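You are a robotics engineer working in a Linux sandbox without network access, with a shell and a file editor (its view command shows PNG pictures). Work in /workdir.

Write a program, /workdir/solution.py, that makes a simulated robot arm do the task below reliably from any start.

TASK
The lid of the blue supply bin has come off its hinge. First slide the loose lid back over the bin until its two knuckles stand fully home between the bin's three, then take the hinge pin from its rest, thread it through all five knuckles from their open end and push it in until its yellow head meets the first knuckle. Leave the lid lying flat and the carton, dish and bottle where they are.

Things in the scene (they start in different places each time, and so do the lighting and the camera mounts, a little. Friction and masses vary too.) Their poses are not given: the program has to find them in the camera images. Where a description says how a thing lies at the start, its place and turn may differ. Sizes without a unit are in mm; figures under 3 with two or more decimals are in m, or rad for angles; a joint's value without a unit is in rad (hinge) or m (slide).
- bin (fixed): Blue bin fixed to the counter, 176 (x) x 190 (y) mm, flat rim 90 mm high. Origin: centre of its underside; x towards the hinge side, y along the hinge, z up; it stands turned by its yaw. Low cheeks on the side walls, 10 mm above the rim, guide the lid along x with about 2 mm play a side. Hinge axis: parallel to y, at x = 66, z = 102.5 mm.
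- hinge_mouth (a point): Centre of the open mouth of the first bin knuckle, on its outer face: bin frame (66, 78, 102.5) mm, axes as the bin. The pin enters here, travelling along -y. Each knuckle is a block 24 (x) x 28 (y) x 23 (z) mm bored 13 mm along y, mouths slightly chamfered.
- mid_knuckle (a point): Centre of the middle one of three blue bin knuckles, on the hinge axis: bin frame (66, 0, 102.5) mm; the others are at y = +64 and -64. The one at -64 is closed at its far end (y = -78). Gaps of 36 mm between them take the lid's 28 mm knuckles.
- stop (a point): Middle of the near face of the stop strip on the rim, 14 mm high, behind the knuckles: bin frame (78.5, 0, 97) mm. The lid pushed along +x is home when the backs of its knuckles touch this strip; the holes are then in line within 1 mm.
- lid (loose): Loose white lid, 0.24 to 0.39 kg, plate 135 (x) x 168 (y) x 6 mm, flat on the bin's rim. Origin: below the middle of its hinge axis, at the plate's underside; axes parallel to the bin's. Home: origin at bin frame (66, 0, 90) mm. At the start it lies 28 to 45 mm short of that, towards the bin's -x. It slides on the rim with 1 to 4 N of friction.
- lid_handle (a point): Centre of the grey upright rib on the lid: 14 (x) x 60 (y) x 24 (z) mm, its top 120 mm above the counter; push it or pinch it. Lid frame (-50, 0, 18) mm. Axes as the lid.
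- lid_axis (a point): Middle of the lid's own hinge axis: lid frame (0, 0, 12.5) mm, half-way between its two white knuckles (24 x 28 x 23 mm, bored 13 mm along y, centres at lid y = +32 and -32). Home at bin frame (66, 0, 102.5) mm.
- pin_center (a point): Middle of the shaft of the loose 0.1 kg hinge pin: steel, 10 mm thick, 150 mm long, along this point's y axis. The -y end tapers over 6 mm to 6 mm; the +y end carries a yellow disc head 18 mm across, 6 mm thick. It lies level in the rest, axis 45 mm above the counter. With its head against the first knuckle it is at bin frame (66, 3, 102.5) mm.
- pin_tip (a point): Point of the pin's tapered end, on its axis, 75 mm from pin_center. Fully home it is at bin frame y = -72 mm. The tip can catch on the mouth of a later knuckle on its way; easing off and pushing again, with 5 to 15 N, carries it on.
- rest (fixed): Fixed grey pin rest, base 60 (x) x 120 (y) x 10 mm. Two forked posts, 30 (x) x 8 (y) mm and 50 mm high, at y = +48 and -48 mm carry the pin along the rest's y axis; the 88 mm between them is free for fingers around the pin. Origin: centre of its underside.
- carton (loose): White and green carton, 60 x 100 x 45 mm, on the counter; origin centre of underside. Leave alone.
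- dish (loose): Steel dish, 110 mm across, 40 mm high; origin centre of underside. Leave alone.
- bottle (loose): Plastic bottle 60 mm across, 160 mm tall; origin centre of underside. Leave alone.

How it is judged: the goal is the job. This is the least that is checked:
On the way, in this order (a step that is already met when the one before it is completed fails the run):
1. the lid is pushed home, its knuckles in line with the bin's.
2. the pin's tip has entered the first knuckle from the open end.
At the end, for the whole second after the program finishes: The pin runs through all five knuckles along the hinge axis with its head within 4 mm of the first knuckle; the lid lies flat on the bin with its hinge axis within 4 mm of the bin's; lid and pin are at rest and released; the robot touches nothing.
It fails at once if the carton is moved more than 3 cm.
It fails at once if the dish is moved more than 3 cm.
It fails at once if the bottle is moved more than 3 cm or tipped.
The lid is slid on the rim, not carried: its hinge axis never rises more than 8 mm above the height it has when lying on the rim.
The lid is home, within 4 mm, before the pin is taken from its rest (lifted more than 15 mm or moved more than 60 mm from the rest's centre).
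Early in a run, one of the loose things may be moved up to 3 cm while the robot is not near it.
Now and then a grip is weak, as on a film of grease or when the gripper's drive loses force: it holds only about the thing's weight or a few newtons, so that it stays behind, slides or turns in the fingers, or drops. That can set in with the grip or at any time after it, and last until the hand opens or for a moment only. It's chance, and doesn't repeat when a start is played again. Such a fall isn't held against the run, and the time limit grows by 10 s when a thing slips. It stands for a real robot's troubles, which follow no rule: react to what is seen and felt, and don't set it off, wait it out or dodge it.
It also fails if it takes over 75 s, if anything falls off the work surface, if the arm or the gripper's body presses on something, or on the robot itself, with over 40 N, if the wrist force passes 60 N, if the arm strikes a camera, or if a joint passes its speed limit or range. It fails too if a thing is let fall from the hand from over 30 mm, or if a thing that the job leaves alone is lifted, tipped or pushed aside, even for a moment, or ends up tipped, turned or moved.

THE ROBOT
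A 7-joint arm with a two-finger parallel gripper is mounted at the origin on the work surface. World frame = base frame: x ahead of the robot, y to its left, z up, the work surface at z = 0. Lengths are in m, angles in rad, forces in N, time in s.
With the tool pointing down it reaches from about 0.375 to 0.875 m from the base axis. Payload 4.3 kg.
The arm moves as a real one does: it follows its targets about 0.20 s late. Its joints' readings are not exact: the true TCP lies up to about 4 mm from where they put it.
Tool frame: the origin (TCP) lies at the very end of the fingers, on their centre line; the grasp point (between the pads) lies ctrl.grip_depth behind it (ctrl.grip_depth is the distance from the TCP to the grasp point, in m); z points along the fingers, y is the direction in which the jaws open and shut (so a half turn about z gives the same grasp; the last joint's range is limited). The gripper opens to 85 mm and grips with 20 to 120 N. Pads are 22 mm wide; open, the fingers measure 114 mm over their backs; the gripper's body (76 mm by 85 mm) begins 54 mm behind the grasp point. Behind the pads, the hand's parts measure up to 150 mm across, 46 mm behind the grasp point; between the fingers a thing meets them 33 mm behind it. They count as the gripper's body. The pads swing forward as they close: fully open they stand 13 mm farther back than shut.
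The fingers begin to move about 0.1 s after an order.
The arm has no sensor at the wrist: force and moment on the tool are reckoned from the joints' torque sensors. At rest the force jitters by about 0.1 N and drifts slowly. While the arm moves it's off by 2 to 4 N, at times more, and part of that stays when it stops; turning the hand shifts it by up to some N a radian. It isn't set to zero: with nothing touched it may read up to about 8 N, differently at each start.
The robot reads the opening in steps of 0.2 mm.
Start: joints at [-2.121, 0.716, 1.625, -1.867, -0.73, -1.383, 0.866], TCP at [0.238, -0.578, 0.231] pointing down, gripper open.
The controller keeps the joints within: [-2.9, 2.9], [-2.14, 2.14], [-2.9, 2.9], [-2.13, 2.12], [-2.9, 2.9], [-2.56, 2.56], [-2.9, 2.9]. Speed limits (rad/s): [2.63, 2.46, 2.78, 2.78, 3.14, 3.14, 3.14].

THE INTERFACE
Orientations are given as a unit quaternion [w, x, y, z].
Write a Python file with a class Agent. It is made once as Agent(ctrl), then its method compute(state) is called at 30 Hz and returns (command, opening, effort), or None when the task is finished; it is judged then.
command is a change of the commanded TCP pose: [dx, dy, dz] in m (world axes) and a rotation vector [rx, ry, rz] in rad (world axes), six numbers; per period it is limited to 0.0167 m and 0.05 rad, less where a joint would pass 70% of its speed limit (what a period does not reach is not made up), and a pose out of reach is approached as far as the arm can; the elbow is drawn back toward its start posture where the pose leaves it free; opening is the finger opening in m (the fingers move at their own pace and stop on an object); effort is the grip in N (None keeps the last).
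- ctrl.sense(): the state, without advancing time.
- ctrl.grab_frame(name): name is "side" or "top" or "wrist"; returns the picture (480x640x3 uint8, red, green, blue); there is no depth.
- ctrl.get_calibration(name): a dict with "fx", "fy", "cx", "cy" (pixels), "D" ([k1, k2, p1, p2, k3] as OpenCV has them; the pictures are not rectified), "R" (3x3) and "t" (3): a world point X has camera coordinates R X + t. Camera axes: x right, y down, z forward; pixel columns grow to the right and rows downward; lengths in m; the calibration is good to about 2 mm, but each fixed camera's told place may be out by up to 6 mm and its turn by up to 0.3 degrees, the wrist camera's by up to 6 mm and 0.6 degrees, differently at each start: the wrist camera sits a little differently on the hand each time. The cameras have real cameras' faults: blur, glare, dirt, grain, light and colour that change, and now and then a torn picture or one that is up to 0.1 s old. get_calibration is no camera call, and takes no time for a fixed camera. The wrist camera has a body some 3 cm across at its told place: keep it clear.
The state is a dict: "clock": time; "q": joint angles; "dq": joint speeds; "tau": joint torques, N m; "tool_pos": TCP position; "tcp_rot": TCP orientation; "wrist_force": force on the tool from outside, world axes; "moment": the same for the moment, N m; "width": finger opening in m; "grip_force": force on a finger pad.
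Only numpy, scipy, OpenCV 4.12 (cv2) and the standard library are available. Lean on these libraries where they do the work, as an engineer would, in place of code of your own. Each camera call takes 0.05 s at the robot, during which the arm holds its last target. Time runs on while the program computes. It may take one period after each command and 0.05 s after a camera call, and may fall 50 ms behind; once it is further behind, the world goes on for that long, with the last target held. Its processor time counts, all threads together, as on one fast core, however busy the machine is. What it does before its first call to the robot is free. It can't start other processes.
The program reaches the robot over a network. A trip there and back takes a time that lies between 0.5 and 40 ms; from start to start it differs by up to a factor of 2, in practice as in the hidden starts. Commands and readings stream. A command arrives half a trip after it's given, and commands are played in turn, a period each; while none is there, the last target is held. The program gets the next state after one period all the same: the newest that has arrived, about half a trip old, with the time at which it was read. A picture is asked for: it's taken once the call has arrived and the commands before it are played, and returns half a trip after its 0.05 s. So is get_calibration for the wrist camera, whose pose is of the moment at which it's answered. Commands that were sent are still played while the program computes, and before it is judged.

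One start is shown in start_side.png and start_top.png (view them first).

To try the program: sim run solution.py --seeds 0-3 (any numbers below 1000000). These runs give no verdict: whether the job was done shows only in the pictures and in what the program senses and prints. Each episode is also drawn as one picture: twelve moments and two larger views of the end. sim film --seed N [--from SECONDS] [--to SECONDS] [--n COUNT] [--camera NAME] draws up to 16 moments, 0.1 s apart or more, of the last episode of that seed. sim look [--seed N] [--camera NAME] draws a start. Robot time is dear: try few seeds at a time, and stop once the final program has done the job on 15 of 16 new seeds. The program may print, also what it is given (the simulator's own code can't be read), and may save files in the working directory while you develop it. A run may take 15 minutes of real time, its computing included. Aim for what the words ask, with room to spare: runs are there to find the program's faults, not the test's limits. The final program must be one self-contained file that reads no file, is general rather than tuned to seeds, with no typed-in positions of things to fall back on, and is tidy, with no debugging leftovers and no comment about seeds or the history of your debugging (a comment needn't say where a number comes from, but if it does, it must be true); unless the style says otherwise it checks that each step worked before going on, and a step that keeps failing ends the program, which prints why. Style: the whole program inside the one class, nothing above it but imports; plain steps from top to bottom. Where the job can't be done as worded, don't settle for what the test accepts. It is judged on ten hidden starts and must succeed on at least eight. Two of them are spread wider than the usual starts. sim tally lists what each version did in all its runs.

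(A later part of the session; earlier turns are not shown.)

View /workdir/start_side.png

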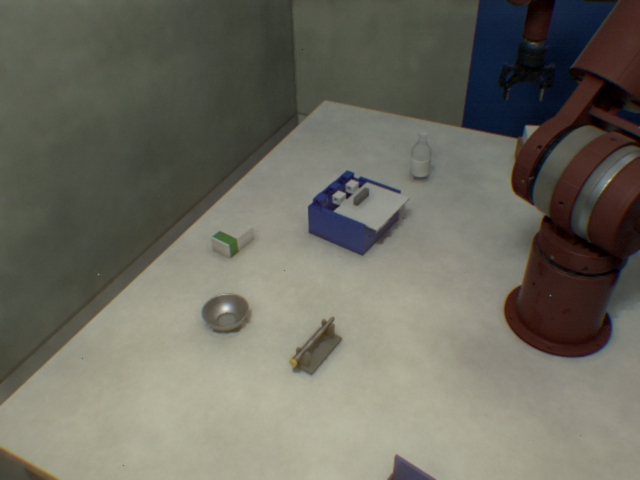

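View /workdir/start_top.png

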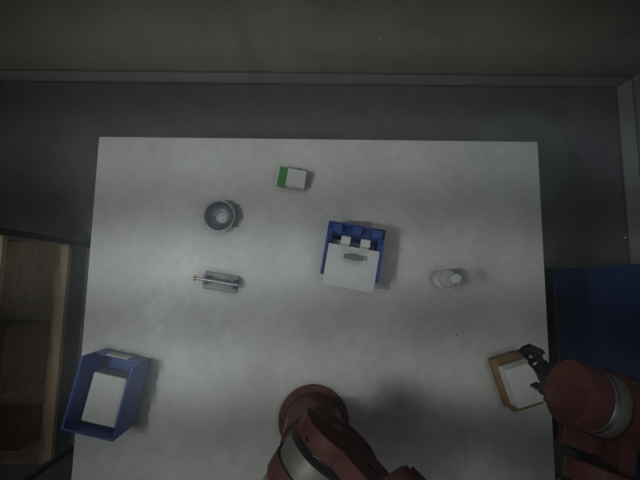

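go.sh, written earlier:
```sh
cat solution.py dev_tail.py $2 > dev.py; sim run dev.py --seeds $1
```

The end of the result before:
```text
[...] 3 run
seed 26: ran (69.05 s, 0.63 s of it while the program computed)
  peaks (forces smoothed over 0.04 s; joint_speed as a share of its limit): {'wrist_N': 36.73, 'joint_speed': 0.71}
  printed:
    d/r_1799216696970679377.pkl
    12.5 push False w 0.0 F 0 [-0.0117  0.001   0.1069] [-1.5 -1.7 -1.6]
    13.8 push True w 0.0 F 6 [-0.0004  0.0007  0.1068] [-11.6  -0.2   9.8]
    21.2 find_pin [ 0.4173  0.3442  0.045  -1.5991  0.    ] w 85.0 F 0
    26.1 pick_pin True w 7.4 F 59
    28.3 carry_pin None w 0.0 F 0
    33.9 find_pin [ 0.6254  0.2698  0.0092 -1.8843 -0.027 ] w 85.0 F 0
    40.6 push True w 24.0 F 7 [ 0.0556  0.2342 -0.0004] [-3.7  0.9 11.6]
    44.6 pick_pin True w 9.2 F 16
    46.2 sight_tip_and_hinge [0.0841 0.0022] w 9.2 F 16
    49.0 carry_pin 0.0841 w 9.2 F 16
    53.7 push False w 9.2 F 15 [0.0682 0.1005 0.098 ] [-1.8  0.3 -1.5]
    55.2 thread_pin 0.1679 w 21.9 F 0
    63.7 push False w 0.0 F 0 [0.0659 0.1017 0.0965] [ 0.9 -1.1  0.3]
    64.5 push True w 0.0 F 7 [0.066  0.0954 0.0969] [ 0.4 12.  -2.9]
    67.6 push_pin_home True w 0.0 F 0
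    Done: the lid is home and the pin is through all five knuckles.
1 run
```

```bash
cd /workdir; sed -n 64,250p solution.py; awk 'length>112' solution.py; python3 -m pyflakes solution.py 2>/dev/null; wc -l solution.py
```

```text
        self.picked_at = None               # hand pose at which the pin was gripped
        self.view = None                    # the picture in which the pin's head was last sought
        self.steps = self.job()

    def compute(self, state):
        self.state = state
        self.forces.append(np.array(state["wrist_force"]))
        try:
            return next(self.steps), self.opening, self.effort
        except StopIteration:
            return None
        except RuntimeError as reason:
            print(f"Stopped: {reason}")
            return None

    # ------------------------------------------------------------------ the job

    def job(self):
        tool_x = self.measured_rotation().apply([1, 0, 0])
        self.pose = np.r_[self.state["tool_pos"], np.arctan2(tool_x[1], tool_x[0]), 0.0]
        lid = yield from self.find_bin()
        yield from self.close_lid(lid)
        picked = True
        for _ in range(5):
            pin = yield from self.find_pin()
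            picked = yield from self.pick_pin(*pin, lower=not picked)
            if not picked:
                continue
            ahead = yield from self.carry_pin()
            head_y = None if ahead is None else (yield from self.thread_pin(ahead))
            if head_y is None:
                if self.holding():
                    yield from self.put_back()
            elif (yield from self.push_pin_home(head_y)):
                print("Done: the lid is home and the pin is through all five knuckles.")
                return
        raise RuntimeError("the pin could not be brought into the hinge in five tries")

    def find_bin(self):
        """Finds the bin from above, then in two wrist views a quarter turn apart, which also
        calibrate the wrist camera. Returns the lid's pose."""
        for _ in range(5):
            rough = self.blue_outline(self.look("top"), gap=3)
            if rough is not None:
                break
            yield from self.wait(0.2)
        else:
            raise RuntimeError("there is no bin in the top picture")
        self.bin = rough
        yield from self.move(self.over_bin(0.070, self.CAMERA_AHEAD - 0.035, 0.24))
        first = yield from self.survey_bin(calibrate=True)
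        yield from self.move(self.over_bin(0.065 - self.CAMERA_AHEAD, 0.013, 0.21, turn=0))
        second = yield from self.survey_bin(calibrate=True, earlier=[first])
        return second["lid"]

    def close_lid(self, lid):
        """Pushes the lid's rib with shut fingers until the lid meets the stop."""
        along = self.bin_axis(0)
        home = self.HINGE_X + self.HANDLE_BACK - self.PAD_HALF_WIDTH
        for _ in range(3):
            self.opening = 0.0
            start = home + lid[0] - 0.013
            yield from self.move(self.over_bin(start, lid[1], 0.135, turn=0), settle=False)
            yield from self.move(self.over_bin(start, lid[1], 0.107, turn=0))
            self.tare()
            if not (yield from self.push(along, home - start - 0.003, speed=0.03, limit=12)):
                yield from self.push(along, 0.012, speed=0.005, limit=9)
            yield from self.shift(-0.006 * along, duration=0.35)
            yield from self.move(self.over_bin(0.062 - self.CAMERA_AHEAD, 0, 0.20, turn=0))
            lid = (yield from self.survey_bin(calibrate=False))["lid"]
            if abs(lid[0]) + 0.032 * abs(lid[2]) < 0.0018:
                return
        raise RuntimeError("the lid does not go home")

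    def find_pin(self):
        """Finds the pin, in its rest or wherever it fell, from two wrist views. Returns the
        centre of its head and the heading and pitch from there to its tip."""
        self.opening = 0.085
        for cameras in (("side", "side", "wrist", "top"), ("wrist",)) * 2:
            head = yield from self.spot_head(cameras)
            yield from self.move(self.viewpoint(head, self.bin[3] - np.pi / 2, aside=0.03))
            first = self.sight_pin(head, within=0.15)
            if first is None:
                continue
            eye, head, heading = first
            aside = (eye - head) @ self.direction(heading + np.pi / 2, 0)
            yield from self.move(self.viewpoint(head, heading, aside - np.copysign(0.07, aside)))
            second = self.sight_pin(head, within=0.06)
            if second is None:
                continue

            # Each view puts the pin in a plane through the camera; the two planes cross in its axis.
            normals = [np.cross(h - e, self.direction(a, 0)) for e, h, a in (first, second)]
            eye, seen, heading = second
            head = eye + (seen - eye) * ((first[0] - eye) @ normals[0]) / ((seen - eye) @ normals[0])
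            axis = np.cross(*normals)
            axis *= np.sign(axis @ self.direction(heading, 0)) / np.linalg.norm(axis)
            pitch = np.arcsin(axis[2])
            if abs(pitch) > 1.0 or not -0.02 < head[2] < 0.15:
                continue

            # That height is only good to a centimetre or so; what the pin lies on settles it.
            rise = self.HEAD_TO_TIP * axis[2]
            lower_end = head[2] + min(rise, 0)
            if 0.03 < lower_end < 0.075 and abs(pitch) < 0.09:
                height, pitch = self.REST_Z, 0.0
            else:
                floor = self.LID_TOP_Z if lower_end > 0.075 else 0.0
                if abs(pitch - self.LYING_PITCH) < 0.05:
                    pitch = self.LYING_PITCH
                height = floor + max(self.HEAD_RADIUS, self.SHAFT_RADIUS - self.HEAD_TO_TIP * np.sin(pitch))
            heads = [self.on_level(e, h, height) for e, h, _ in (first, second)]
            return np.mean(heads, axis=0), np.arctan2(axis[1], axis[0]), pitch
        raise RuntimeError("the pin cannot be made out in the wrist pictures")

    def spot_head(self, cameras):
        """Rough place of the pin's head, from the first of the cameras to see it."""
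        yield from self.shift(max(0.0, 0.17 - self.pose[2]) * self.UP)
        for lookout in (None, (0.0, 0.33), (0.0, 0.52), (0.05, 0.12)):
            if lookout:
                yield from self.move(self.over_bin(*lookout, 0.30))
            for name in cameras:
                head = self.find_head(self.look(name), self.REST_Z)
                if head is not None:
                    return head
        raise RuntimeError("no camera sees the pin's head")

    def pick_pin(self, head, heading, pitch, lower):
        """Grips the pin near its balance point and lifts it. False if the fingers missed it.
        With `lower` they reach farther down for a pin that is not in its rest."""
        hold = head + (self.HEAD_TO_TIP - self.HOLD_FROM_TIP) * self.direction(heading, pitch)
        grip = self.hand(hold, heading, pitch)
        down = self.rotation(grip).apply([0, 0, 1])
        grip[:3] += self.HOLD_DEPTH * down
        if not self.clear_of_bin(grip):
            raise RuntimeError("the pin lies too close to the bin for the hand to reach it")
        self.opening, self.effort = 0.024, 20.0
        yield from self.move(grip - np.r_[0.04 * down, 0, 0], settle=False)
        in_rest = pitch == 0 and np.isclose(hold[2], self.REST_Z)
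        if in_rest:
            yield from self.move(grip, fine=True, duration=1.1)
            self.tare()
        else:   # the pin lies on something: feel the way down, and stay just above that
            yield from self.move(grip - np.r_[0.014 * down, 0, 0], duration=0.9)
            self.tare()
            if (yield from self.push(down, 0.018 if lower else 0.012, speed=0.004, limit=4)):
                # Joint friction swallows a small reversal, so go well up and come down anew.
                above = np.r_[self.pose[:3] - 0.001 * down, self.pose[3:]]
                yield from self.shift(-0.008 * down, duration=0.4)
                yield from self.wait(0.2)
                yield from self.move(above, fine=True, duration=0.7)
            yield from self.wait(0.2)
        self.picked_at = self.pose.copy()

        # Close slowly and lightly; squeeze only if the shaft is squarely between the pads.
        for opening in np.r_[np.linspace(0.017, 0.005, 14), [0.005] * 6]:
            self.opening = opening
            yield np.zeros(6)
            pressing = (self.zero - self.force()) @ down > 25
            if pressing:
                break
        if pressing or self.state["width"] < 0.0075:
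            self.opening = 0.024
            yield from self.wait(0.3)
            return False
        self.opening, self.effort = 0.0, 60.0
        yield from self.wait(0.25)
        self.depth = max((self.state["tool_pos"] - hold) @ down, 0.004)
        if in_rest:
            self.side_bias = self.head_pixels()[0]
        yield from self.shift(max(0.125 - self.pose[2], 0.05) * self.UP)
        return True

    def carry_pin(self):
        """Brings the pin's tip in front of the hinge's mouth. Returns how far the tip is ahead
        of the TCP, or None if the pin has slipped."""
        level = self.HINGE_Z - self.depth
        if not self.pin_in_place():
            return None
        yield from self.move(self.over_bin(self.HINGE_X, 0.068 + self.HOLD_FROM_TIP, level + 0.04))
        if not self.pin_in_place():
            return None
        tip = yield from self.sight_tip_and_hinge()
        if tip is None and self.head_shift(unseen=np.inf)[1] > 0.008:
            return None
        ahead, aside = tip or (self.HOLD_FROM_TIP, 0.0)
        x, y = self.HINGE_X + aside, self.MOUTH_Y + ahead
748 solution.py
```

```bash
cd /workdir; sim run solution.py --seeds 200-207 | grep -v -e printed -e drawn
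```

```text
seed 200: ran (52.18 s, 0.47 s of it while the program computed)
  peaks (forces smoothed over 0.04 s; joint_speed as a share of its limit): {'wrist_N': 27.6, 'joint_speed': 0.64}
    Done: the lid is home and the pin is through all five knuckles.
seed 201: ran (51.41 s, 0.7 s of it while the program computed)
  peaks (forces smoothed over 0.04 s; joint_speed as a share of its limit): {'wrist_N': 31.8, 'joint_speed': 0.68}
    Done: the lid is home and the pin is through all five knuckles.
seed 202: ran (49.41 s, 0.63 s of it while the program computed)
  peaks (forces smoothed over 0.04 s; joint_speed as a share of its limit): {'wrist_N': 16.32, 'joint_speed': 0.62}
    Done: the lid is home and the pin is through all five knuckles.
seed 203: ran (50.95 s, 0.57 s of it while the program computed)
  peaks (forces smoothed over 0.04 s; joint_speed as a share of its limit): {'wrist_N': 32.88, 'joint_speed': 0.59}
    Done: the lid is home and the pin is through all five knuckles.
seed 204: ran (51.21 s, 0.61 s of it while the program computed)
  peaks (forces smoothed over 0.04 s; joint_speed as a share of its limit): {'wrist_N': 25.93, 'joint_speed': 0.7}
    Done: the lid is home and the pin is through all five knuckles.
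seed 205: ran (51.18 s, 0.6 s of it while the program computed)
  peaks (forces smoothed over 0.04 s; joint_speed as a share of its limit): {'wrist_N': 21.36, 'joint_speed': 0.52}
    Done: the lid is home and the pin is through all five knuckles.
seed 206: ran (51.96 s, 0.54 s of it while the program computed)
  peaks (forces smoothed over 0.04 s; joint_speed as a share of its limit): {'wrist_N': 30.32, 'joint_speed': 0.7}
    Done: the lid is home and the pin is through all five knuckles.
seed 207: ran (51.08 s, 0.64 s of it while the program computed)
  peaks (forces smoothed over 0.04 s; joint_speed as a share of its limit): {'wrist_N': 17.56, 'joint_speed': 0.56}
    Done: the lid is home and the pin is through all five knuckles.
8 run
```

```bash
cd /workdir; sim run solution.py --seeds 208-215 | grep -v -e printed -e drawn; python3 - <<'E'
import glob,cv2,numpy as np
W=[];T=[]
for s in range(200,216):
    im=cv2.imread(sorted(glob.glob(f'pics/film_*_{s}.png'))[-1])
    W.append(np.vstack([cv2.putText(im[675:925,190:430].copy(),str(s),(150,240),0,.7,(0,0,255),2),cv2.resize(im[0:225,0:300][40:200,50:250],(240,192)),cv2.resize(im[450:675,900:1200][40:200,50:250],(240,192))]))
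cv2.imwrite('m.png',np.vstack([np.hstack(W[:8]),np.hstack(W[8:])]))
E
sim tally solution.py | tail -15
```

View /workdir/m.png

```text
seed 208: ran (51.23 s, 0.6 s of it while the program computed)
  peaks (forces smoothed over 0.04 s; joint_speed as a share of its limit): {'wrist_N': 21.51, 'joint_speed': 0.48}
    Done: the lid is home and the pin is through all five knuckles.
seed 209: ran (51.43 s, 0.65 s of it while the program computed)
  peaks (forces smoothed over 0.04 s; joint_speed as a share of its limit): {'wrist_N': 19.7, 'joint_speed': 0.71}
    Done: the lid is home and the pin is through all five knuckles.
seed 210: ran (49.78 s, 0.6 s of it while the program computed)
  peaks (forces smoothed over 0.04 s; joint_speed as a share of its limit): {'wrist_N': 18.56, 'joint_speed': 0.6}
    Done: the lid is home and the pin is through all five knuckles.
seed 211: ran (2.79 s)
  peaks (forces smoothed over 0.04 s; joint_speed as a share of its limit): {'wrist_N': 0.03, 'joint_speed': 0.0}
    Stopped: there is no bin in the top picture
seed 212: ran (47.68 s, 0.55 s of it while the program computed)
  peaks (forces smoothed over 0.04 s; joint_speed as a share of its limit): {'wrist_N': 17.95, 'joint_speed': 0.65}
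    Done: the lid is home and the pin is through all five knuckles.
seed 213: ran (51.57 s, 0.59 s of it while the program computed)
  peaks (forces smoothed over 0.04 s; joint_speed as a share of its limit): {'wrist_N': 23.67, 'joint_speed': 0.65}
    Done: the lid is home and the pin is through all five knuckles.
seed 214: ran (58.13 s, 0.96 s of it while the program computed)
  peaks (forces smoothed over 0.04 s; joint_speed as a share of its limit): {'wrist_N': 24.77, 'joint_speed': 0.7}
    Done: the lid is home and the pin is through all five knuckles.
seed 215: ran (33.14 s, 0.49 s of it while the program computed)
  peaks (forces smoothed over 0.04 s; joint_speed as a share of its limit): {'wrist_N': 21.22, 'joint_speed': 0.56}
    Stopped: the pin cannot be made out in the wrist pictures
8 run
versions 1-9: 19 runs
version 10, dev10.py: 1 runs, on seeds 10; peak wrist force 22 N, highest fall 38 mm, largest shift of a thing to be left alone 0 mm
version 11, dev.py: 1 runs, on seeds 11; peak wrist force 20 N, highest fall 3 mm, largest shift of a thing to be left alone 0 mm
version 12, dev.py: 1 runs, on seeds 2; peak wrist force 1 N, highest fall 0 mm, largest shift of a thing to be left alone 0 mm
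version 13, dev.py: 8 runs, on seeds 12-19; peak wrist force 23 N, highest fall 0 mm, largest shift of a thing to be left alone 0 mm
version 14, solution.py: 8 runs, on seeds 100-107; peak wrist force 62 N, highest fall 27 mm, largest shift of a thing to be left alone 0 mm
version 15, dev.py: 2 runs, on seeds 101,104; peak wrist force 37 N, highest fall 1 mm, largest shift of a thing to be left alone 0 mm
version 16, dev.py: 2 runs, on seeds 101,104; peak wrist force 19 N, highest fall 1 mm, largest shift of a thing to be left alone 0 mm
version 17, dev.py: 4 runs, on seeds 20-23; peak wrist force 38 N, highest fall 96 mm, largest shift of a thing to be left alone 0 mm
version 18, dev.py: 4 runs, on seeds 21-22,24-25; peak wrist force 44 N, highest fall 92 mm, largest shift of a thing to be left alone 0 mm
version 19, dev.py: 3 runs, on seeds 21,24-25; peak wrist force 24 N, highest fall 104 mm, largest shift of a thing to be left alone 0 mm
version 20, dev.py: 1 runs, on seeds 26; peak wrist force 37 N, highest fall 84 mm, largest shift of a thing to be left alone 0 mm
version 21, solution.py as it stands: 16 runs, on seeds 200-215; peak wrist force 33 N, highest fall 1 mm, largest shift of a thing to be left alone 0 mm
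```

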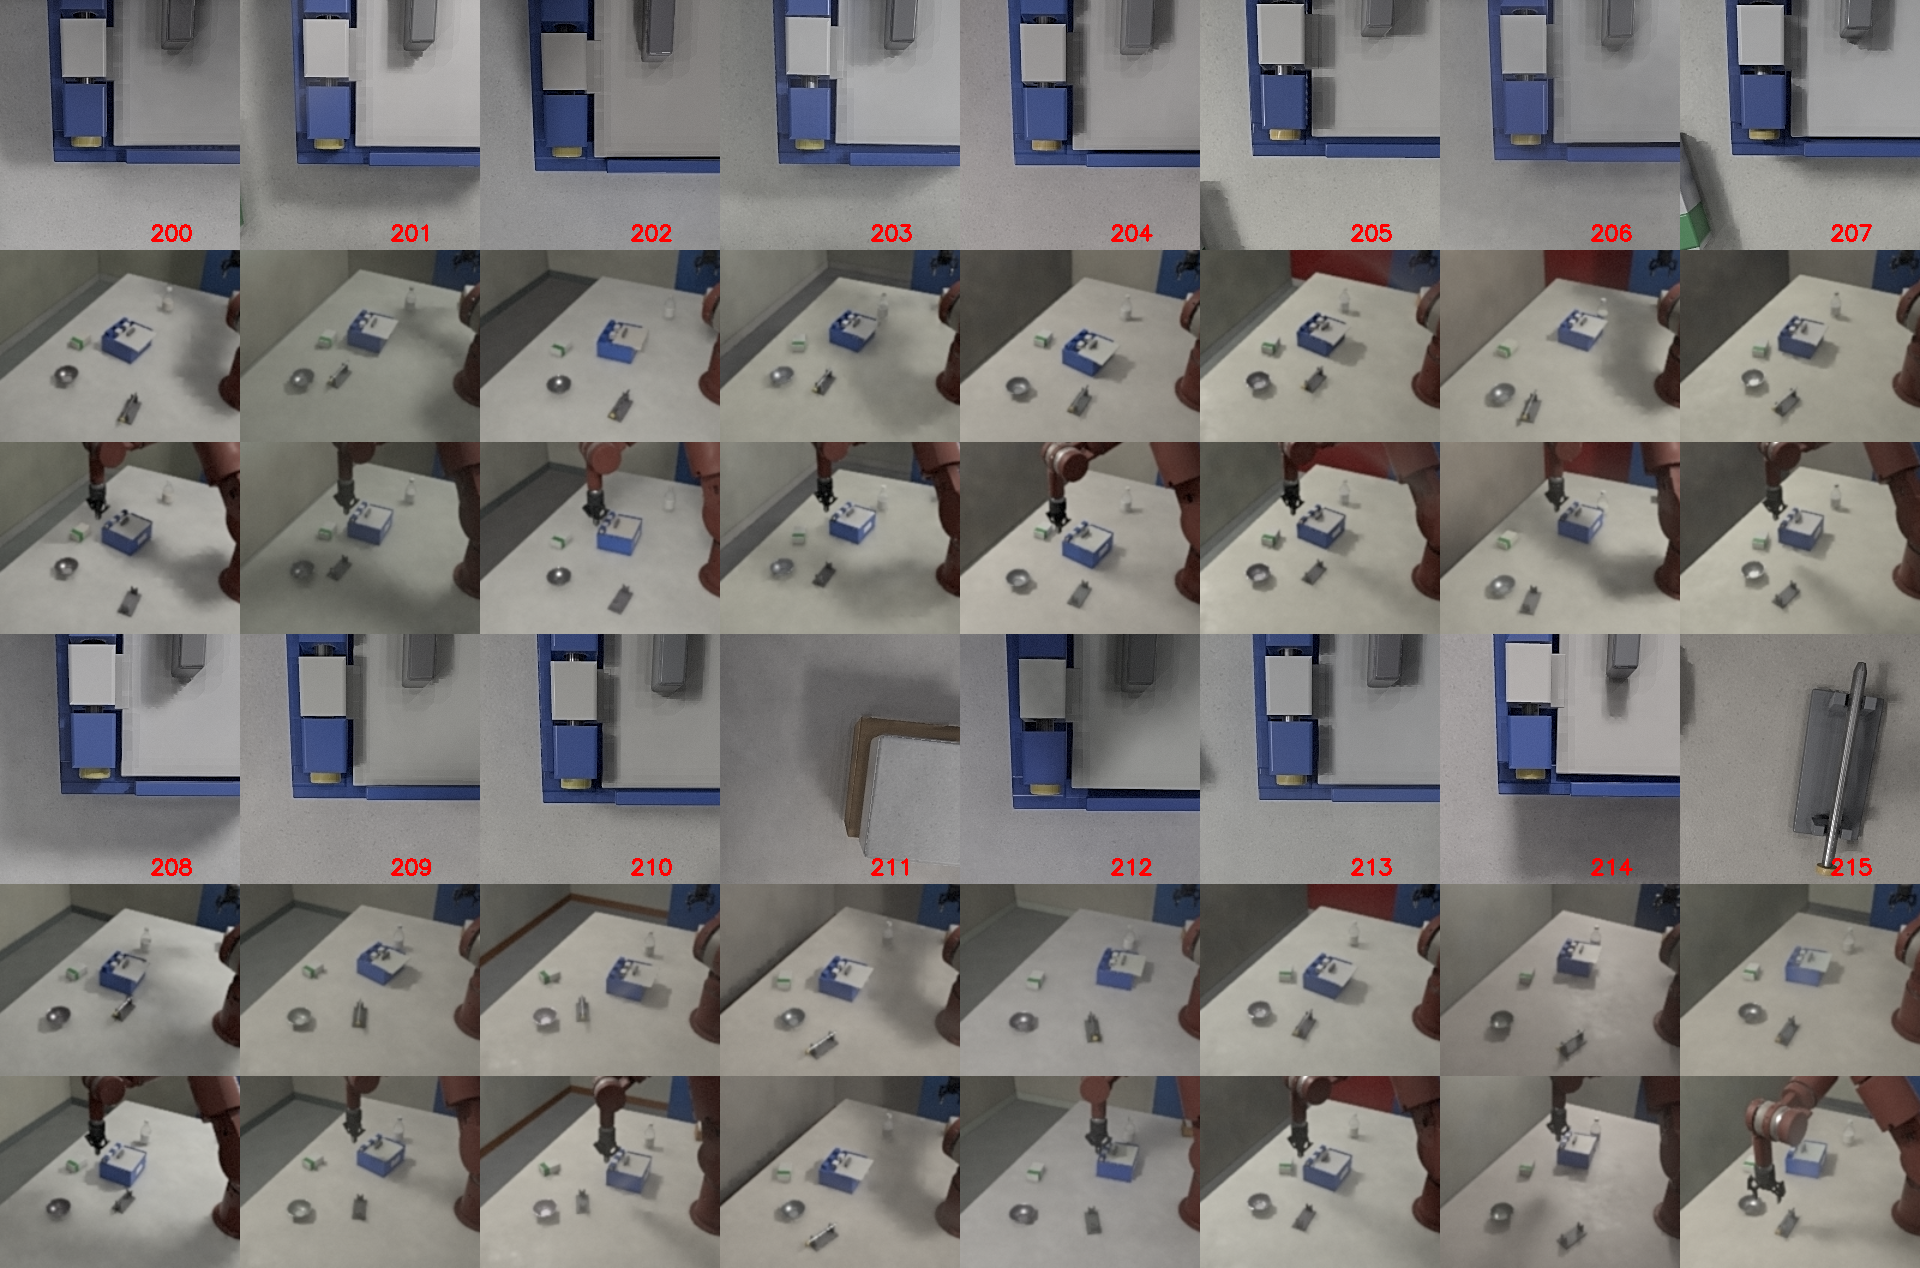

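```bash
cd /workdir; sh go.sh 211,214,215 h_trace.py | grep -v -e head_shift -e drawn
```

```text
seed 211: ran (2.91 s)
  peaks (forces smoothed over 0.04 s; joint_speed as a share of its limit): {'wrist_N': 0.03, 'joint_speed': 0.0}
  printed:
    d/r_1799216942710050213.pkl
    Stopped: there is no bin in the top picture
seed 214: ran (58.28 s, 0.98 s of it while the program computed)
  peaks (forces smoothed over 0.04 s; joint_speed as a share of its limit): {'wrist_N': 24.76, 'joint_speed': 0.7}
  printed:
    d/r_1799216942702202237.pkl
    8.2 find_bin [-0.0364  0.0004  0.0036] w 85.0 F 0
    12.3 push False w 0.0 F 1 [-0.0111  0.0009  0.1074] [-2.  -0.8  2.1]
    13.3 push True w -0.0 F 7 [-0.0018  0.0004  0.107 ] [-13.9   1.6  12.6]
    15.1 close_lid None w 0.0 F 0
    15.1 spot_head [0.4121 0.3927 0.045 ] w 0.0 F 0
    18.7 sight_pin [ 0.4584  0.3056  0.3225  0.4074  0.3926  0.045  -1.9156] w 85.0 F 0
    20.8 sight_pin [ 0.3828  0.3025  0.3219  0.4109  0.393   0.045  -1.9206] w 85.0 F 0
    20.8 find_pin [ 0.4092  0.3928  0.045  -1.9209  0.    ] w 85.0 F 0
    26.0 pick_pin True w 7.4 F 59
    29.7 sight_tip_and_hinge [0.0841 0.0016] w 7.4 F 59
    32.2 carry_pin 0.0841 w 7.4 F 59
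    36.9 push False w 7.4 F 59 [0.0671 0.1002 0.0947] [-1.9  1.2 -3.8]
    38.3 thread_pin 0.1679 w 21.9 F 0
    42.9 push True w -0.0 F 6 [0.0654 0.1691 0.0936] [ 0.1 12.1 10.8]
    53.0 push False w 0.0 F 0 [0.0658 0.0998 0.0964] [-0.2  1.3 -2.1]
    53.8 push True w 0.0 F 5 [0.066  0.0951 0.0965] [-5.1 10.6  3.3]
    56.9 push_pin_home True w 0.0 F 0
    Done: the lid is home and the pin is through all five knuckles.
seed 215: ran (32.94 s, 0.52 s of it while the program computed)
  peaks (forces smoothed over 0.04 s; joint_speed as a share of its limit): {'wrist_N': 21.28, 'joint_speed': 0.56}
  printed:
    d/r_1799216942751980923.pkl
    8.3 find_bin [-0.0348 -0.0008 -0.0066] w 85.0 F 0
    12.7 push False w 0.0 F 0 [-0.0111 -0.0011  0.1072] [-1.6  2.6 -1.7]
    13.7 push True w -0.0 F 6 [-0.0016 -0.0013  0.1072] [-11.4   1.    9.1]
    15.7 close_lid None w 0.0 F 0
    15.7 spot_head [0.502 0.385 0.045] w 0.0 F 0
    19.5 sight_pin None w 85.0 F 0
    22.3 spot_head [0.494  0.3854 0.045 ] w 85.0 F 0
    24.8 sight_pin None w 85.0 F 0
    24.8 spot_head [0.5023 0.3852 0.045 ] w 85.0 F 0
    26.2 sight_pin None w 85.0 F 0
    29.0 spot_head [0.4937 0.3853 0.045 ] w 85.0 F 0
    31.2 sight_pin None w 85.0 F 0
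    Stopped: the pin cannot be made out in the wrist pictures
3 run
```

```bash
cd /workdir; python3 - <<'E'
from ld import load
import numpy as np,cv2
from solution import Agent
fr,_=load('0213');x=fr[0];a=Agent(None);v=dict(x[3],image=x[2].astype('f4'));b=a.blueness(v);print(np.median(b))
c=np.s_[170:330,250:450]
r1=np.hstack([cv2.resize(k[c],(600,480),interpolation=0) for k in (x[2][...,::-1],np.dstack([np.clip((b-np.median(b))*800+40,0,255)]*3).astype('u1'),np.dstack([(b>np.median(b)+.16)*255]*3).astype('u1'))])
fr,_=load('0923');x=[f for f in fr if f[0]=='seek_head'][0];im=x[2]
image=cv2.GaussianBlur(im.astype('f4'),(0,0),.8);co=image[::8,::8].reshape(-1,3);l=co.sum(1);r,g,bl=cv2.split(image/np.median(co[l>=np.percentile(l,60)],axis=0));y=(np.minimum(r,g)-bl)/(g+.25)
s=np.s_[250:290:3,340:390:3];np.set_printoptions(precision=2,suppress=True,linewidth=200);print(y[s])
r2=np.hstack([cv2.resize(k,(600,480)) for k in (im[...,::-1],im[200:320,290:440,::-1],np.dstack([np.clip(y*900,0,255)]*3).astype('u1'))])
cv2.imwrite('m.png',np.vstack([r1,r2]))
E
```

View /workdir/m.png

```text
-0.004656189
[[-0.01 -0.01 -0.02 -0.02 -0.02 -0.02 -0.02 -0.02 -0.02 -0.01 -0.01 -0.04 -0.07 -0.05 -0.05 -0.05 -0.03]
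 [-0.01 -0.01 -0.01 -0.02 -0.02 -0.02 -0.02 -0.02 -0.    0.02  0.03 -0.02 -0.06 -0.04 -0.04 -0.04 -0.02]
 [-0.01 -0.01 -0.01 -0.02 -0.02 -0.02 -0.02 -0.01  0.01  0.09  0.09  0.06  0.01  0.01  0.    0.    0.  ]
 [-0.01 -0.02 -0.01 -0.01 -0.02 -0.02 -0.01 -0.01  0.03  0.12  0.15  0.13  0.1   0.11  0.1   0.08  0.05]
 [-0.02 -0.01 -0.01 -0.01 -0.01 -0.02 -0.01 -0.01  0.01  0.08  0.14  0.13  0.13  0.15  0.14  0.11  0.06]
 [-0.02 -0.01 -0.01 -0.01 -0.01 -0.02 -0.02 -0.02 -0.01  0.01  0.05  0.07  0.09  0.11  0.11  0.08  0.03]
 [-0.01 -0.01 -0.01 -0.02 -0.01 -0.02 -0.01 -0.01 -0.01 -0.01 -0.01  0.    0.01  0.02  0.01  0.01 -0.01]
 [-0.01 -0.01 -0.01 -0.01 -0.02 -0.01 -0.01 -0.01 -0.02 -0.02 -0.02 -0.02 -0.02 -0.01 -0.01 -0.01 -0.01]
 [-0.01 -0.02 -0.01 -0.01 -0.01 -0.01 -0.02 -0.01 -0.02 -0.01 -0.01 -0.02 -0.01 -0.01 -0.01 -0.01 -0.01]
 [-0.01 -0.01 -0.02 -0.01 -0.01 -0.02 -0.02 -0.01 -0.01 -0.01 -0.02 -0.01 -0.01 -0.01 -0.01 -0.02 -0.01]
 [-0.01 -0.01 -0.02 -0.01 -0.01 -0.01 -0.01 -0.02 -0.01 -0.01 -0.02 -0.01 -0.02 -0.01 -0.02 -0.02 -0.01]
 [-0.01 -0.01 -0.01 -0.01 -0.01 -0.01 -0.01 -0.02 -0.02 -0.02 -0.02 -0.01 -0.01 -0.01 -0.01 -0.01 -0.02]
 [-0.01 -0.02 -0.02 -0.01 -0.01 -0.01 -0.01 -0.01 -0.02 -0.02 -0.02 -0.01 -0.01 -0.01 -0.02 -0.02 -0.02]
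 [-0.01 -0.02 -0.02 -0.02 -0.02 -0.01 -0.02 -0.02 -0.02 -0.02 -0.02 -0.02 -0.02 -0.02 -0.02 -0.02 -0.01]]
```

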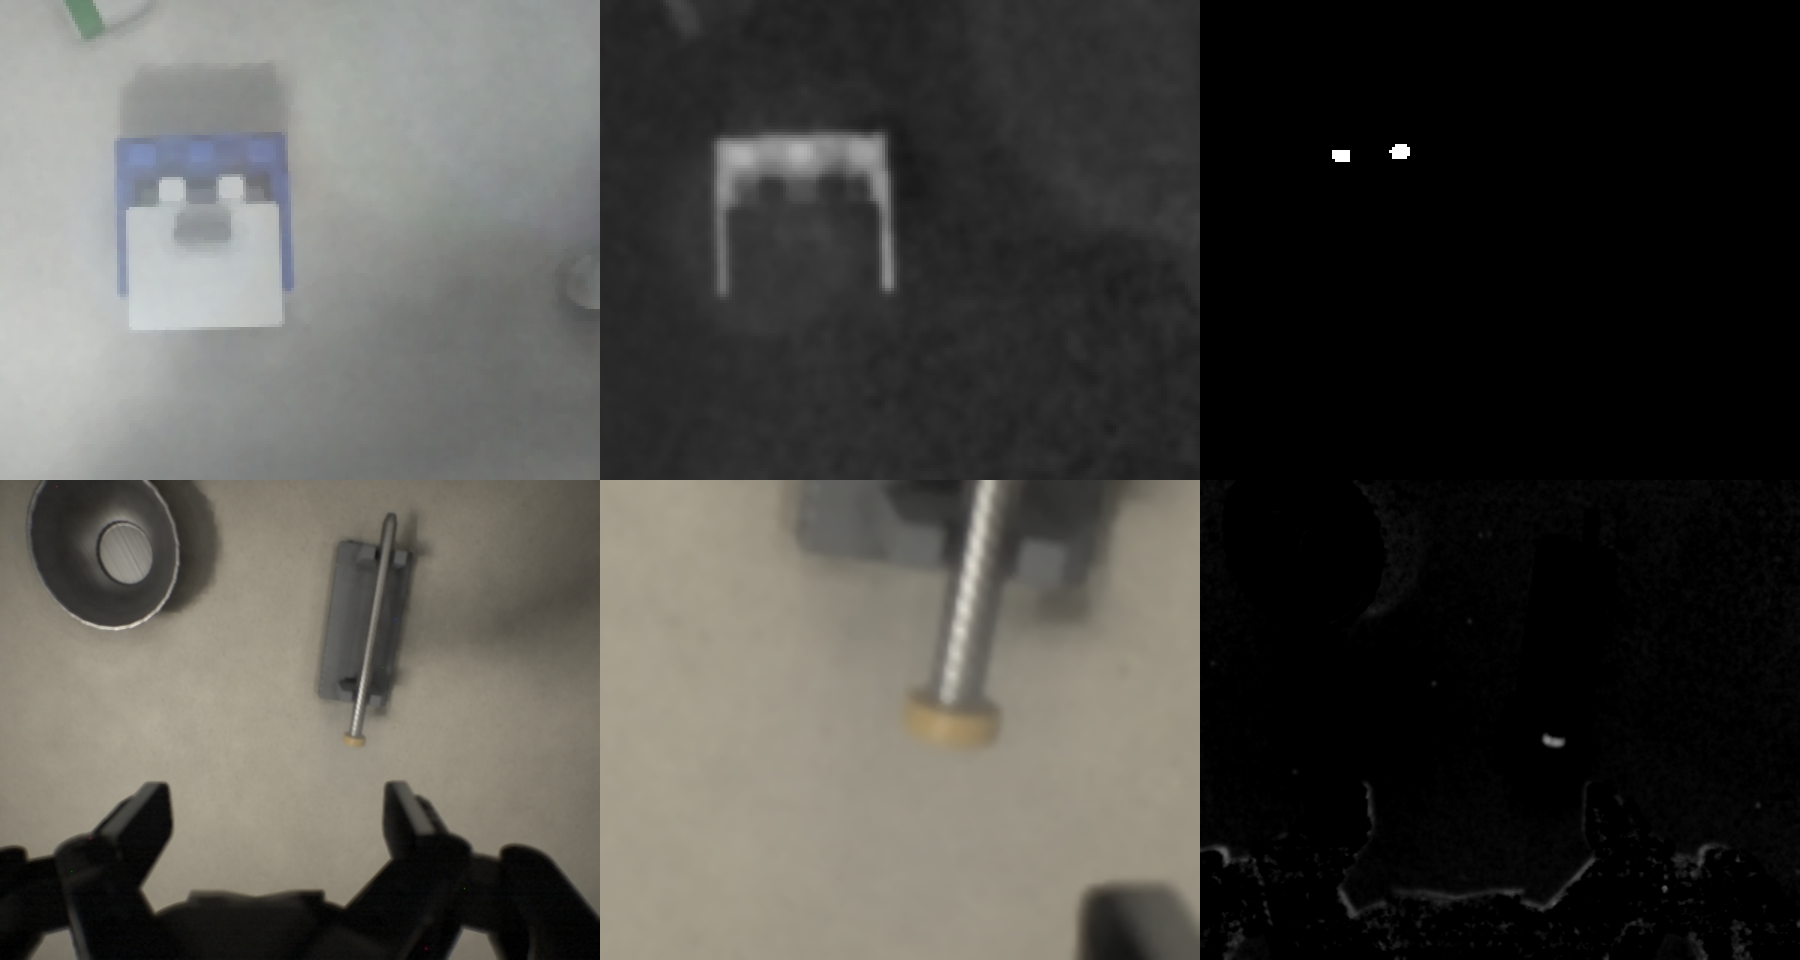

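```bash
cd /workdir; cp solution.py old.py; python3 - <<'E'
s=open('solution.py').read()
def rep(a,b):
    global s
    assert s.count(a)==1,(s.count(a),a)
    s=s.replace(a,b)
def between(a,b,new):
    global s
    i=s.index(a);j=s.index(b,i);s=s[:i]+new+s[j:]
between("    def blue_outline(","    def edge_model(",'''    def blue_patches(self, view, gap):
        """World x, y of each blue patch at the rim's height. Haze on the lens pales the blue, so
        several thresholds are tried."""
        blue = self.blueness(view)
        blue -= np.median(blue[::4, ::4])
        for threshold in (0.16, 0.10, 0.06, 0.04):
            mask = (blue > threshold).astype(np.uint8)
            _, labels, stats, _ = cv2.connectedComponentsWithStats(cv2.dilate(mask, np.ones((gap, gap))))
            for label in np.flatnonzero(stats[1:, cv2.CC_STAT_AREA] > 300) + 1:
                rows, columns = np.nonzero((labels == label) & (mask > 0))
                yield self.unproject(view, np.c_[columns, rows][::1 + len(rows) // 4000], 0.095)[:, :2]

    def blue_outline(self, view, gap):
        """Rough bin pose from the blue patch that has the bin's size, or None."""
        best, best_misfit = None, 0.06
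        for points in self.blue_patches(view, gap):
            centre, size, degrees = cv2.minAreaRect(points.astype(np.float32))
            misfit = abs(min(size) - 0.176) + abs(max(size) - 0.190)
            if misfit < best_misfit and self.in_workspace(centre):
                # The lid covers all but the hinge side, so most of the blue lies that way.
                yaws = np.radians(degrees) + np.pi / 2 * np.arange(-2, 2)
                yaw = yaws[np.argmax(self.direction(yaws, 0)[:, :2] @ (points.mean(0) - centre))]
                best, best_misfit = np.r_[centre, 0, yaw], misfit
        return best

''')
rep('''    def measured_rotation(self):''','''    @staticmethod
    def in_workspace(point):
        """Whether a point is ahead of the arm and about within its reach."""
        return point[0] > 0.15 and 0.3 < np.hypot(point[0], point[1]) < 0.92

    def measured_rotation(self):''')
between("        _, labels, stats, centres = cv2","    def find_shaft(",'''        _, labels, stats, centres = cv2.connectedComponentsWithStats((yellow > 0.05).astype(np.uint8))
        best, best_score = None, 1.0
        for label in np.flatnonzero(stats[1:, cv2.CC_STAT_AREA] >= 6) + 1:
            place = self.unproject(view, centres[label], z)[0]
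            distance = np.inf if near is None else np.linalg.norm(place - near)
            if not (self.in_workspace(place) if near is None else distance < within):
                continue
            left, top, width, height = stats[label, :4]
            box = np.s_[top:top + height, left:left + width]
            values = np.where(labels[box] == label, yellow[box], 0)
            rows, columns = np.nonzero(values > 0.45 * values.max())
            pixel_size = np.linalg.norm(place - self.eye(view)) / view["K"][0, 0]
            if len(rows) * pixel_size ** 2 < 15e-6 or max(np.ptp(rows), np.ptp(columns)) * pixel_size > 0.032:
                continue

            # Pale yellow will do where the head is expected. Among the fingers, whose edges show
            # colour fringes, and behind the hinge's closed end it has to be strong.
            among_fingers = view["name"] == "wrist" and top > self.FINGER_ROW
            unlikely = among_fingers or self.in_bin(place)[1] < -0.1
            needed = (0.07 if distance < 0.03 else 0.12) * (2 if unlikely else 1)
            score = np.median(values[rows, columns]) / needed
            if score > best_score:
                best_score = score
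                best = self.unproject(view, [left + columns.mean(), top + rows.mean()], z)[0]
        return best

''')
rep('''        for cameras in (("side", "side", "wrist", "top"), ("wrist",)) * 2:
''','''        every, wrist = ("side", "side", "wrist", "top"), ("wrist",)
        for cameras, aside in ((every, 0.03), (every, -0.06), (wrist, 0.07), (wrist, -0.02)):
''')
rep("np.pi / 2, aside=0.03))","np.pi / 2, aside))")
rep("head + 0.025 * self.direction(heading, 0)","head + 0.018 * self.direction(heading, 0)")
rep("(0.018, 0.008, 0.008, 0.008)","(0.018, 0.012, 0.008, 0.008)")
rep('''            self.side_bias = self.head_pixels()[0]
''','''            self.side_bias = self.head_pixels(within=0.035)[0]
''')
rep("def head_pixels(self):","def head_pixels(self, within):")
rep("places[0], within=0.2)","places[0], within)")
rep("error, per_metre = self.head_pixels()","error, per_metre = self.head_pixels(within=0.2)")
open('solution.py','w').write(s)
E
cat > reg.py <<'E'
import glob,numpy as np,time,old,solution
from ld import load
np.set_printoptions(precision=1,suppress=True,linewidth=200)
n=0;tm=[];tb=[];dd=[];db=[]
for f in sorted(glob.glob('d/r_*')):
    fr,_=load(f);A,B=old.Agent(None),solution.Agent(None);V=lambda x:dict(x[3],image=x[2].astype('f4'));first=True
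    for x in fr:
        A.mount=B.mount=x[5];A.bin=B.bin=x[6]
        if x[0]=='find_bin' or (x[0]=='survey_bin' and first):
            g=3 if x[0]=='find_bin' else 15;first=first and g==3
            a=A.blue_outline(V(x),g);t=time.time();b=B.blue_outline(V(x),g);tb.append(time.time()-t);ref=fr[-1][6]
            if b is None or a is None: print(f[-8:-4],x[1],'bin',a,b if b is None else b*1e3)
            elif abs(fr[-1][5]).max()<.015: db.append((g,*abs(a-ref)*1e3,*abs(b-ref)*1e3))
        if x[0] in('spot_head','seek_head'):
            z=.045 if x[0]=='spot_head' or (x[1]=='wrist' and x[4]['tool_pos'][2]>.15) else (.1 if x[1]=='wrist' else x[4]['tool_pos'][2])
            a=A.find_head(V(x),z);near=None if x[0]=='spot_head' else (a if a is not None else np.r_[x[4]['tool_pos'][:2],z]);t=time.time();b=B.find_head(V(x),z,near,.2);tm.append(time.time()-t);n+=1
            if (a is None)!=(b is None): print(f[-8:-4],x[0],x[1],round(x[4]['clock'],1),a,b if b is None else b*1e3)
            elif a is not None:
                dd.append(np.linalg.norm(a-b))
                if dd[-1]>.002: print(f[-8:-4],x[0],x[1],round(x[4]['clock'],1),a*1e3,b*1e3)
db=np.array(db);print(n,max(tm),max(tb),np.mean(dd));[print(g,db[db[:,0]==g].max(0)) for g in (3,15)]
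E
python3 reg.py
```

```text
0213 top bin None [582.9  -0.1   0.   45.7]
0213 top bin None [582.9   0.    0.   45.7]
0213 top bin None [582.9   0.1   0.   45.7]
0213 top bin None [582.9   0.    0.   45.7]
0213 top bin None [582.9   0.    0.   45.7]
0923 spot_head wrist 22.3 [0.5 0.4 0. ] None
0923 spot_head wrist 29.0 [0.5 0.4 0. ] None
537 0.011166572570800781 0.026016950607299805 4.965068306494546e-19
3 [ 3.   9.8  8.6  0.7 39.9  9.1  8.4  0.7 37.6]
15 [15.   6.3  7.8  0.7 13.8  6.6  7.7  0.7 13.7]
```

```bash
cd /workdir; python3 - <<'E'
import numpy as np,solution
from ld import load
fr,_=load('0923');B=solution.Agent(None)
for x in fr:
    if x[0]=='seek_head':
        B.mount,B.bin=x[5],x[6];print(B.find_head(dict(x[3],image=x[2].astype('f4')),.045,np.array([.502,.385,.045]),.15))
E
sim run solution.py --seeds 211,215 | grep -v -e printed -e drawn
```

```text
[0.49548935 0.38123849 0.045     ]
[0.49547873 0.3811756  0.045     ]
[0.49560874 0.38105747 0.045     ]
[0.4953166  0.38101279 0.045     ]
[0.49557279 0.3809993  0.045     ]
[0.4955185  0.38103516 0.045     ]
[0.49514845 0.38094157 0.045     ]
[0.49506758 0.38090904 0.045     ]
[0.49510965 0.38099702 0.045     ]
[0.49516082 0.38187516 0.045     ]
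[0.4953142  0.38153815 0.045     ]
[0.49525963 0.38116113 0.045     ]
seed 211: ran (51.59 s, 0.58 s of it while the program computed)
  peaks (forces smoothed over 0.04 s; joint_speed as a share of its limit): {'wrist_N': 19.59, 'joint_speed': 0.69}
    Done: the lid is home and the pin is through all five knuckles.
seed 215: ran (50.73 s, 0.63 s of it while the program computed)
  peaks (forces smoothed over 0.04 s; joint_speed as a share of its limit): {'wrist_N': 21.47, 'joint_speed': 0.55}
    Done: the lid is home and the pin is through all five knuckles.
2 run
```

```bash
cd /workdir; sim run solution.py --seeds 300-307 | grep -v -e printed -e drawn
```

```text
seed 300: ran (50.08 s, 0.56 s of it while the program computed)
  peaks (forces smoothed over 0.04 s; joint_speed as a share of its limit): {'wrist_N': 27.87, 'joint_speed': 0.51}
    Done: the lid is home and the pin is through all five knuckles.
seed 301: ran (50.46 s, 0.65 s of it while the program computed)
  peaks (forces smoothed over 0.04 s; joint_speed as a share of its limit): {'wrist_N': 18.97, 'joint_speed': 0.6}
    Done: the lid is home and the pin is through all five knuckles.
seed 302: ran (51.63 s, 0.6 s of it while the program computed)
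  peaks (forces smoothed over 0.04 s; joint_speed as a share of its limit): {'wrist_N': 16.89, 'joint_speed': 0.68}
    Done: the lid is home and the pin is through all five knuckles.
seed 303: ran (50.05 s, 0.65 s of it while the program computed)
  peaks (forces smoothed over 0.04 s; joint_speed as a share of its limit): {'wrist_N': 21.11, 'joint_speed': 0.66}
    Done: the lid is home and the pin is through all five knuckles.
seed 304: ran (51.34 s, 0.72 s of it while the program computed)
  peaks (forces smoothed over 0.04 s; joint_speed as a share of its limit): {'wrist_N': 20.44, 'joint_speed': 0.63}
    Done: the lid is home and the pin is through all five knuckles.
seed 305: ran (52.2 s, 0.56 s of it while the program computed)
  peaks (forces smoothed over 0.04 s; joint_speed as a share of its limit): {'wrist_N': 25.37, 'joint_speed': 0.65}
    Done: the lid is home and the pin is through all five knuckles.
seed 306: ran (69.66 s, 0.62 s of it while the program computed)
  peaks (forces smoothed over 0.04 s; joint_speed as a share of its limit): {'wrist_N': 17.87, 'joint_speed': 0.67}
    Done: the lid is home and the pin is through all five knuckles.
seed 307: ran (48.26 s, 0.62 s of it while the program computed)
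  peaks (forces smoothed over 0.04 s; joint_speed as a share of its limit): {'wrist_N': 17.09, 'joint_speed': 0.63}
    Done: the lid is home and the pin is through all five knuckles.
8 run
```

```bash
cd /workdir; sim run solution.py --seeds 308-315 | grep -v -e printed -e drawn; python3 - <<'E'
import glob,cv2,numpy as np
W=[]
for s in range(300,316):
    im=cv2.imread(sorted(glob.glob(f'pics/film_*_{s}.png'))[-1])
    W.append(cv2.putText(im[675:925,190:430].copy(),str(s),(150,240),0,.7,(0,0,255),2))
cv2.imwrite('m.png',np.vstack([np.hstack(W[:8]),np.hstack(W[8:])]))
E
sim tally solution.py | tail -2; sim film --seed 306 --from 22 --to 50 --n 16
```

View /workdir/m.png

```text
seed 308: ran (48.92 s, 0.66 s of it while the program computed)
  peaks (forces smoothed over 0.04 s; joint_speed as a share of its limit): {'wrist_N': 16.09, 'joint_speed': 0.62}
    Done: the lid is home and the pin is through all five knuckles.
seed 309: ran (51.71 s, 0.56 s of it while the program computed)
  peaks (forces smoothed over 0.04 s; joint_speed as a share of its limit): {'wrist_N': 31.57, 'joint_speed': 0.64}
    Done: the lid is home and the pin is through all five knuckles.
seed 310: ran (50.54 s, 0.65 s of it while the program computed)
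  peaks (forces smoothed over 0.04 s; joint_speed as a share of its limit): {'wrist_N': 18.37, 'joint_speed': 0.6}
    Done: the lid is home and the pin is through all five knuckles.
seed 311: ran (52.61 s, 0.63 s of it while the program computed)
  peaks (forces smoothed over 0.04 s; joint_speed as a share of its limit): {'wrist_N': 13.08, 'joint_speed': 0.61}
    Done: the lid is home and the pin is through all five knuckles.
seed 312: ran (52.5 s, 0.69 s of it while the program computed)
  peaks (forces smoothed over 0.04 s; joint_speed as a share of its limit): {'wrist_N': 27.82, 'joint_speed': 0.71}
    Done: the lid is home and the pin is through all five knuckles.
seed 313: ran (50.68 s, 0.62 s of it while the program computed)
  peaks (forces smoothed over 0.04 s; joint_speed as a share of its limit): {'wrist_N': 27.97, 'joint_speed': 0.57}
    Done: the lid is home and the pin is through all five knuckles.
seed 314: ran (51.86 s, 0.62 s of it while the program computed)
  peaks (forces smoothed over 0.04 s; joint_speed as a share of its limit): {'wrist_N': 17.61, 'joint_speed': 0.6}
    Done: the lid is home and the pin is through all five knuckles.
seed 315: ran (50.58 s, 0.6 s of it while the program computed)
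  peaks (forces smoothed over 0.04 s; joint_speed as a share of its limit): {'wrist_N': 14.09, 'joint_speed': 0.57}
    Done: the lid is home and the pin is through all five knuckles.
8 run
version 22, dev.py: 3 runs, on seeds 211,214-215; peak wrist force 25 N, highest fall 0 mm, largest shift of a thing to be left alone 0 mm
version 23, solution.py as it stands: 18 runs, on seeds 211,215,300-315; peak wrist force 32 N, highest fall 1 mm, largest shift of a thing to be left alone 0 mm
picture: /workdir/pics/part_0_306.png
```

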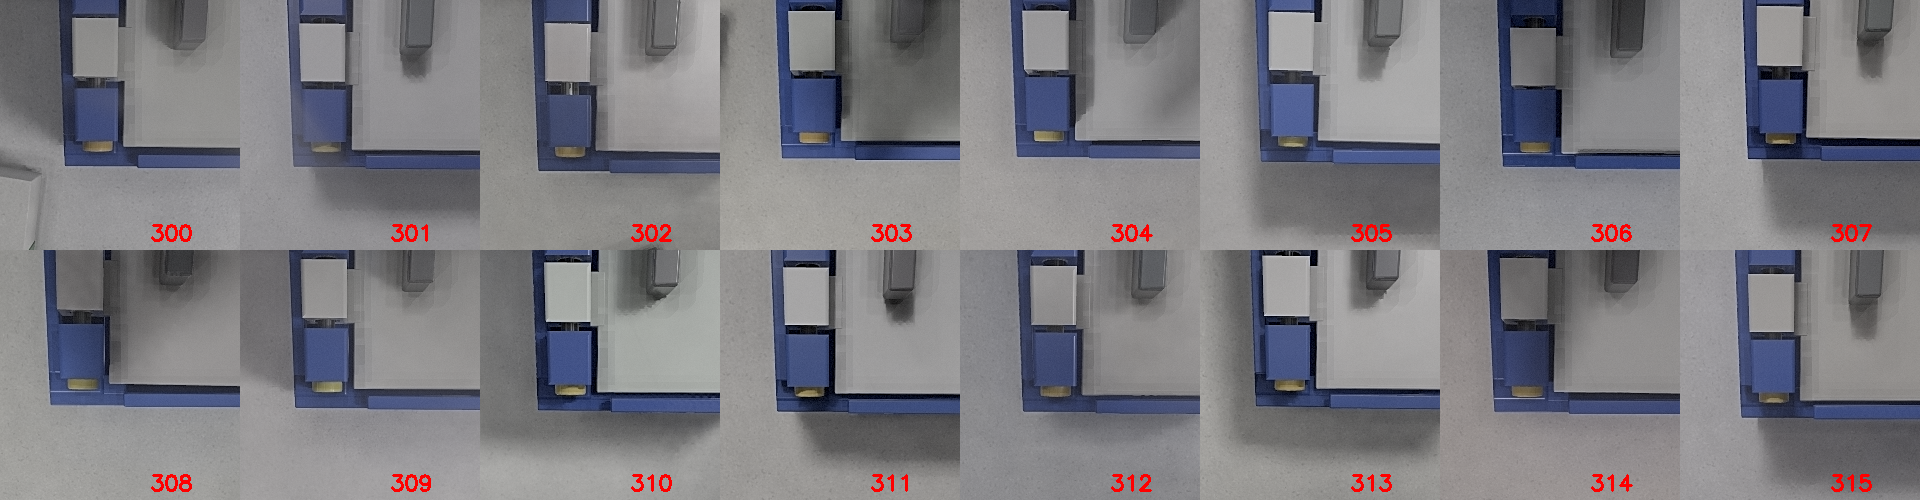

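View /workdir/pics/part_0_306.png

```bash
cd /workdir; mkdir -p scratch; mv d dev*.py h*.py off*.py fit0.py probe.py plot.py ld.py show.py tr.py reg.py old.py with_notes.py go.sh m*.png r?.png scratch/ 2>/dev/null; rm -rf __pycache__; ls; grep -n -i "seed\|note(\|open(\|debug" solution.py; head -12 solution.py
```

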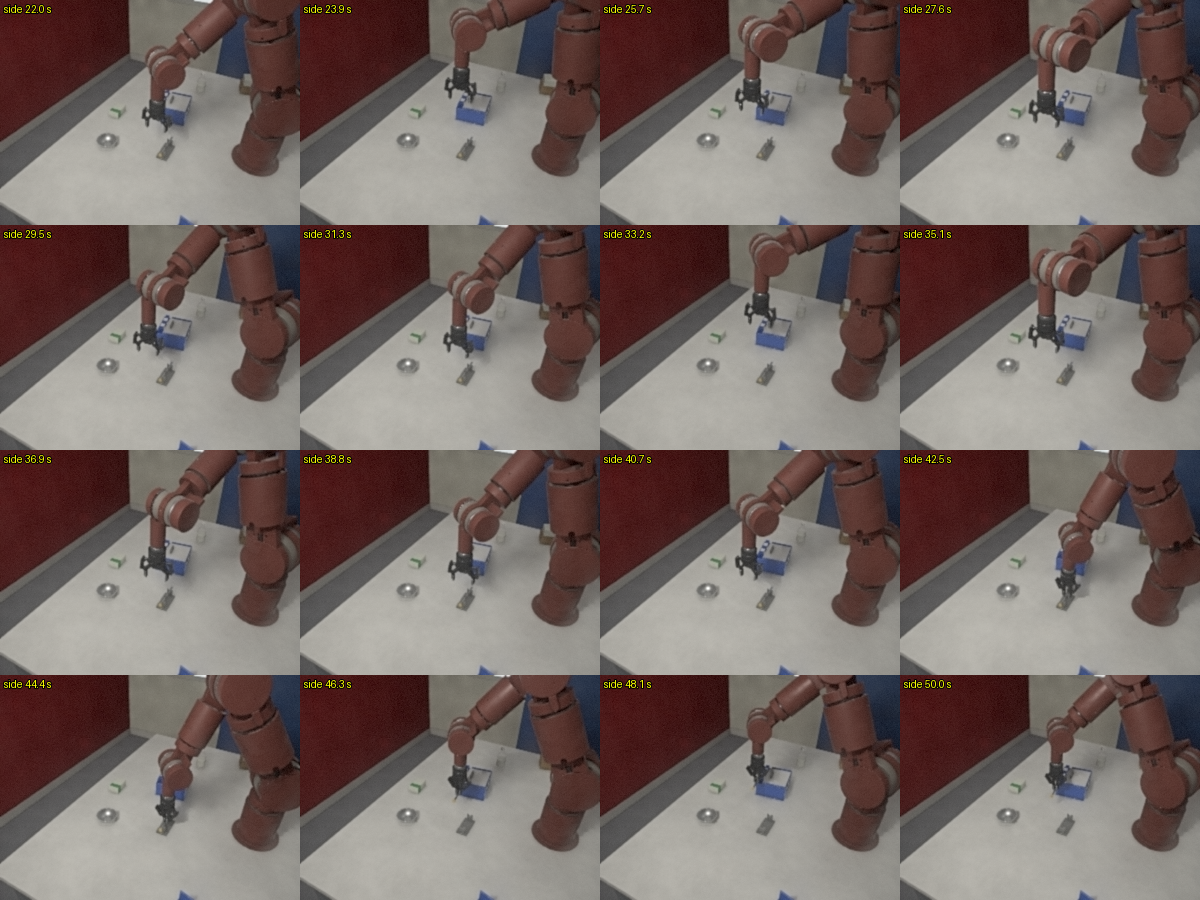

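```text
pics
scratch
solution.py
start_side.png
start_top.png
from collections import deque

import cv2
import numpy as np
from scipy.ndimage import map_coordinates
from scipy.optimize import least_squares
from scipy.spatial.transform import Rotation


class Agent:
    """Slides the lid home, then threads the hinge pin through the knuckles.
```

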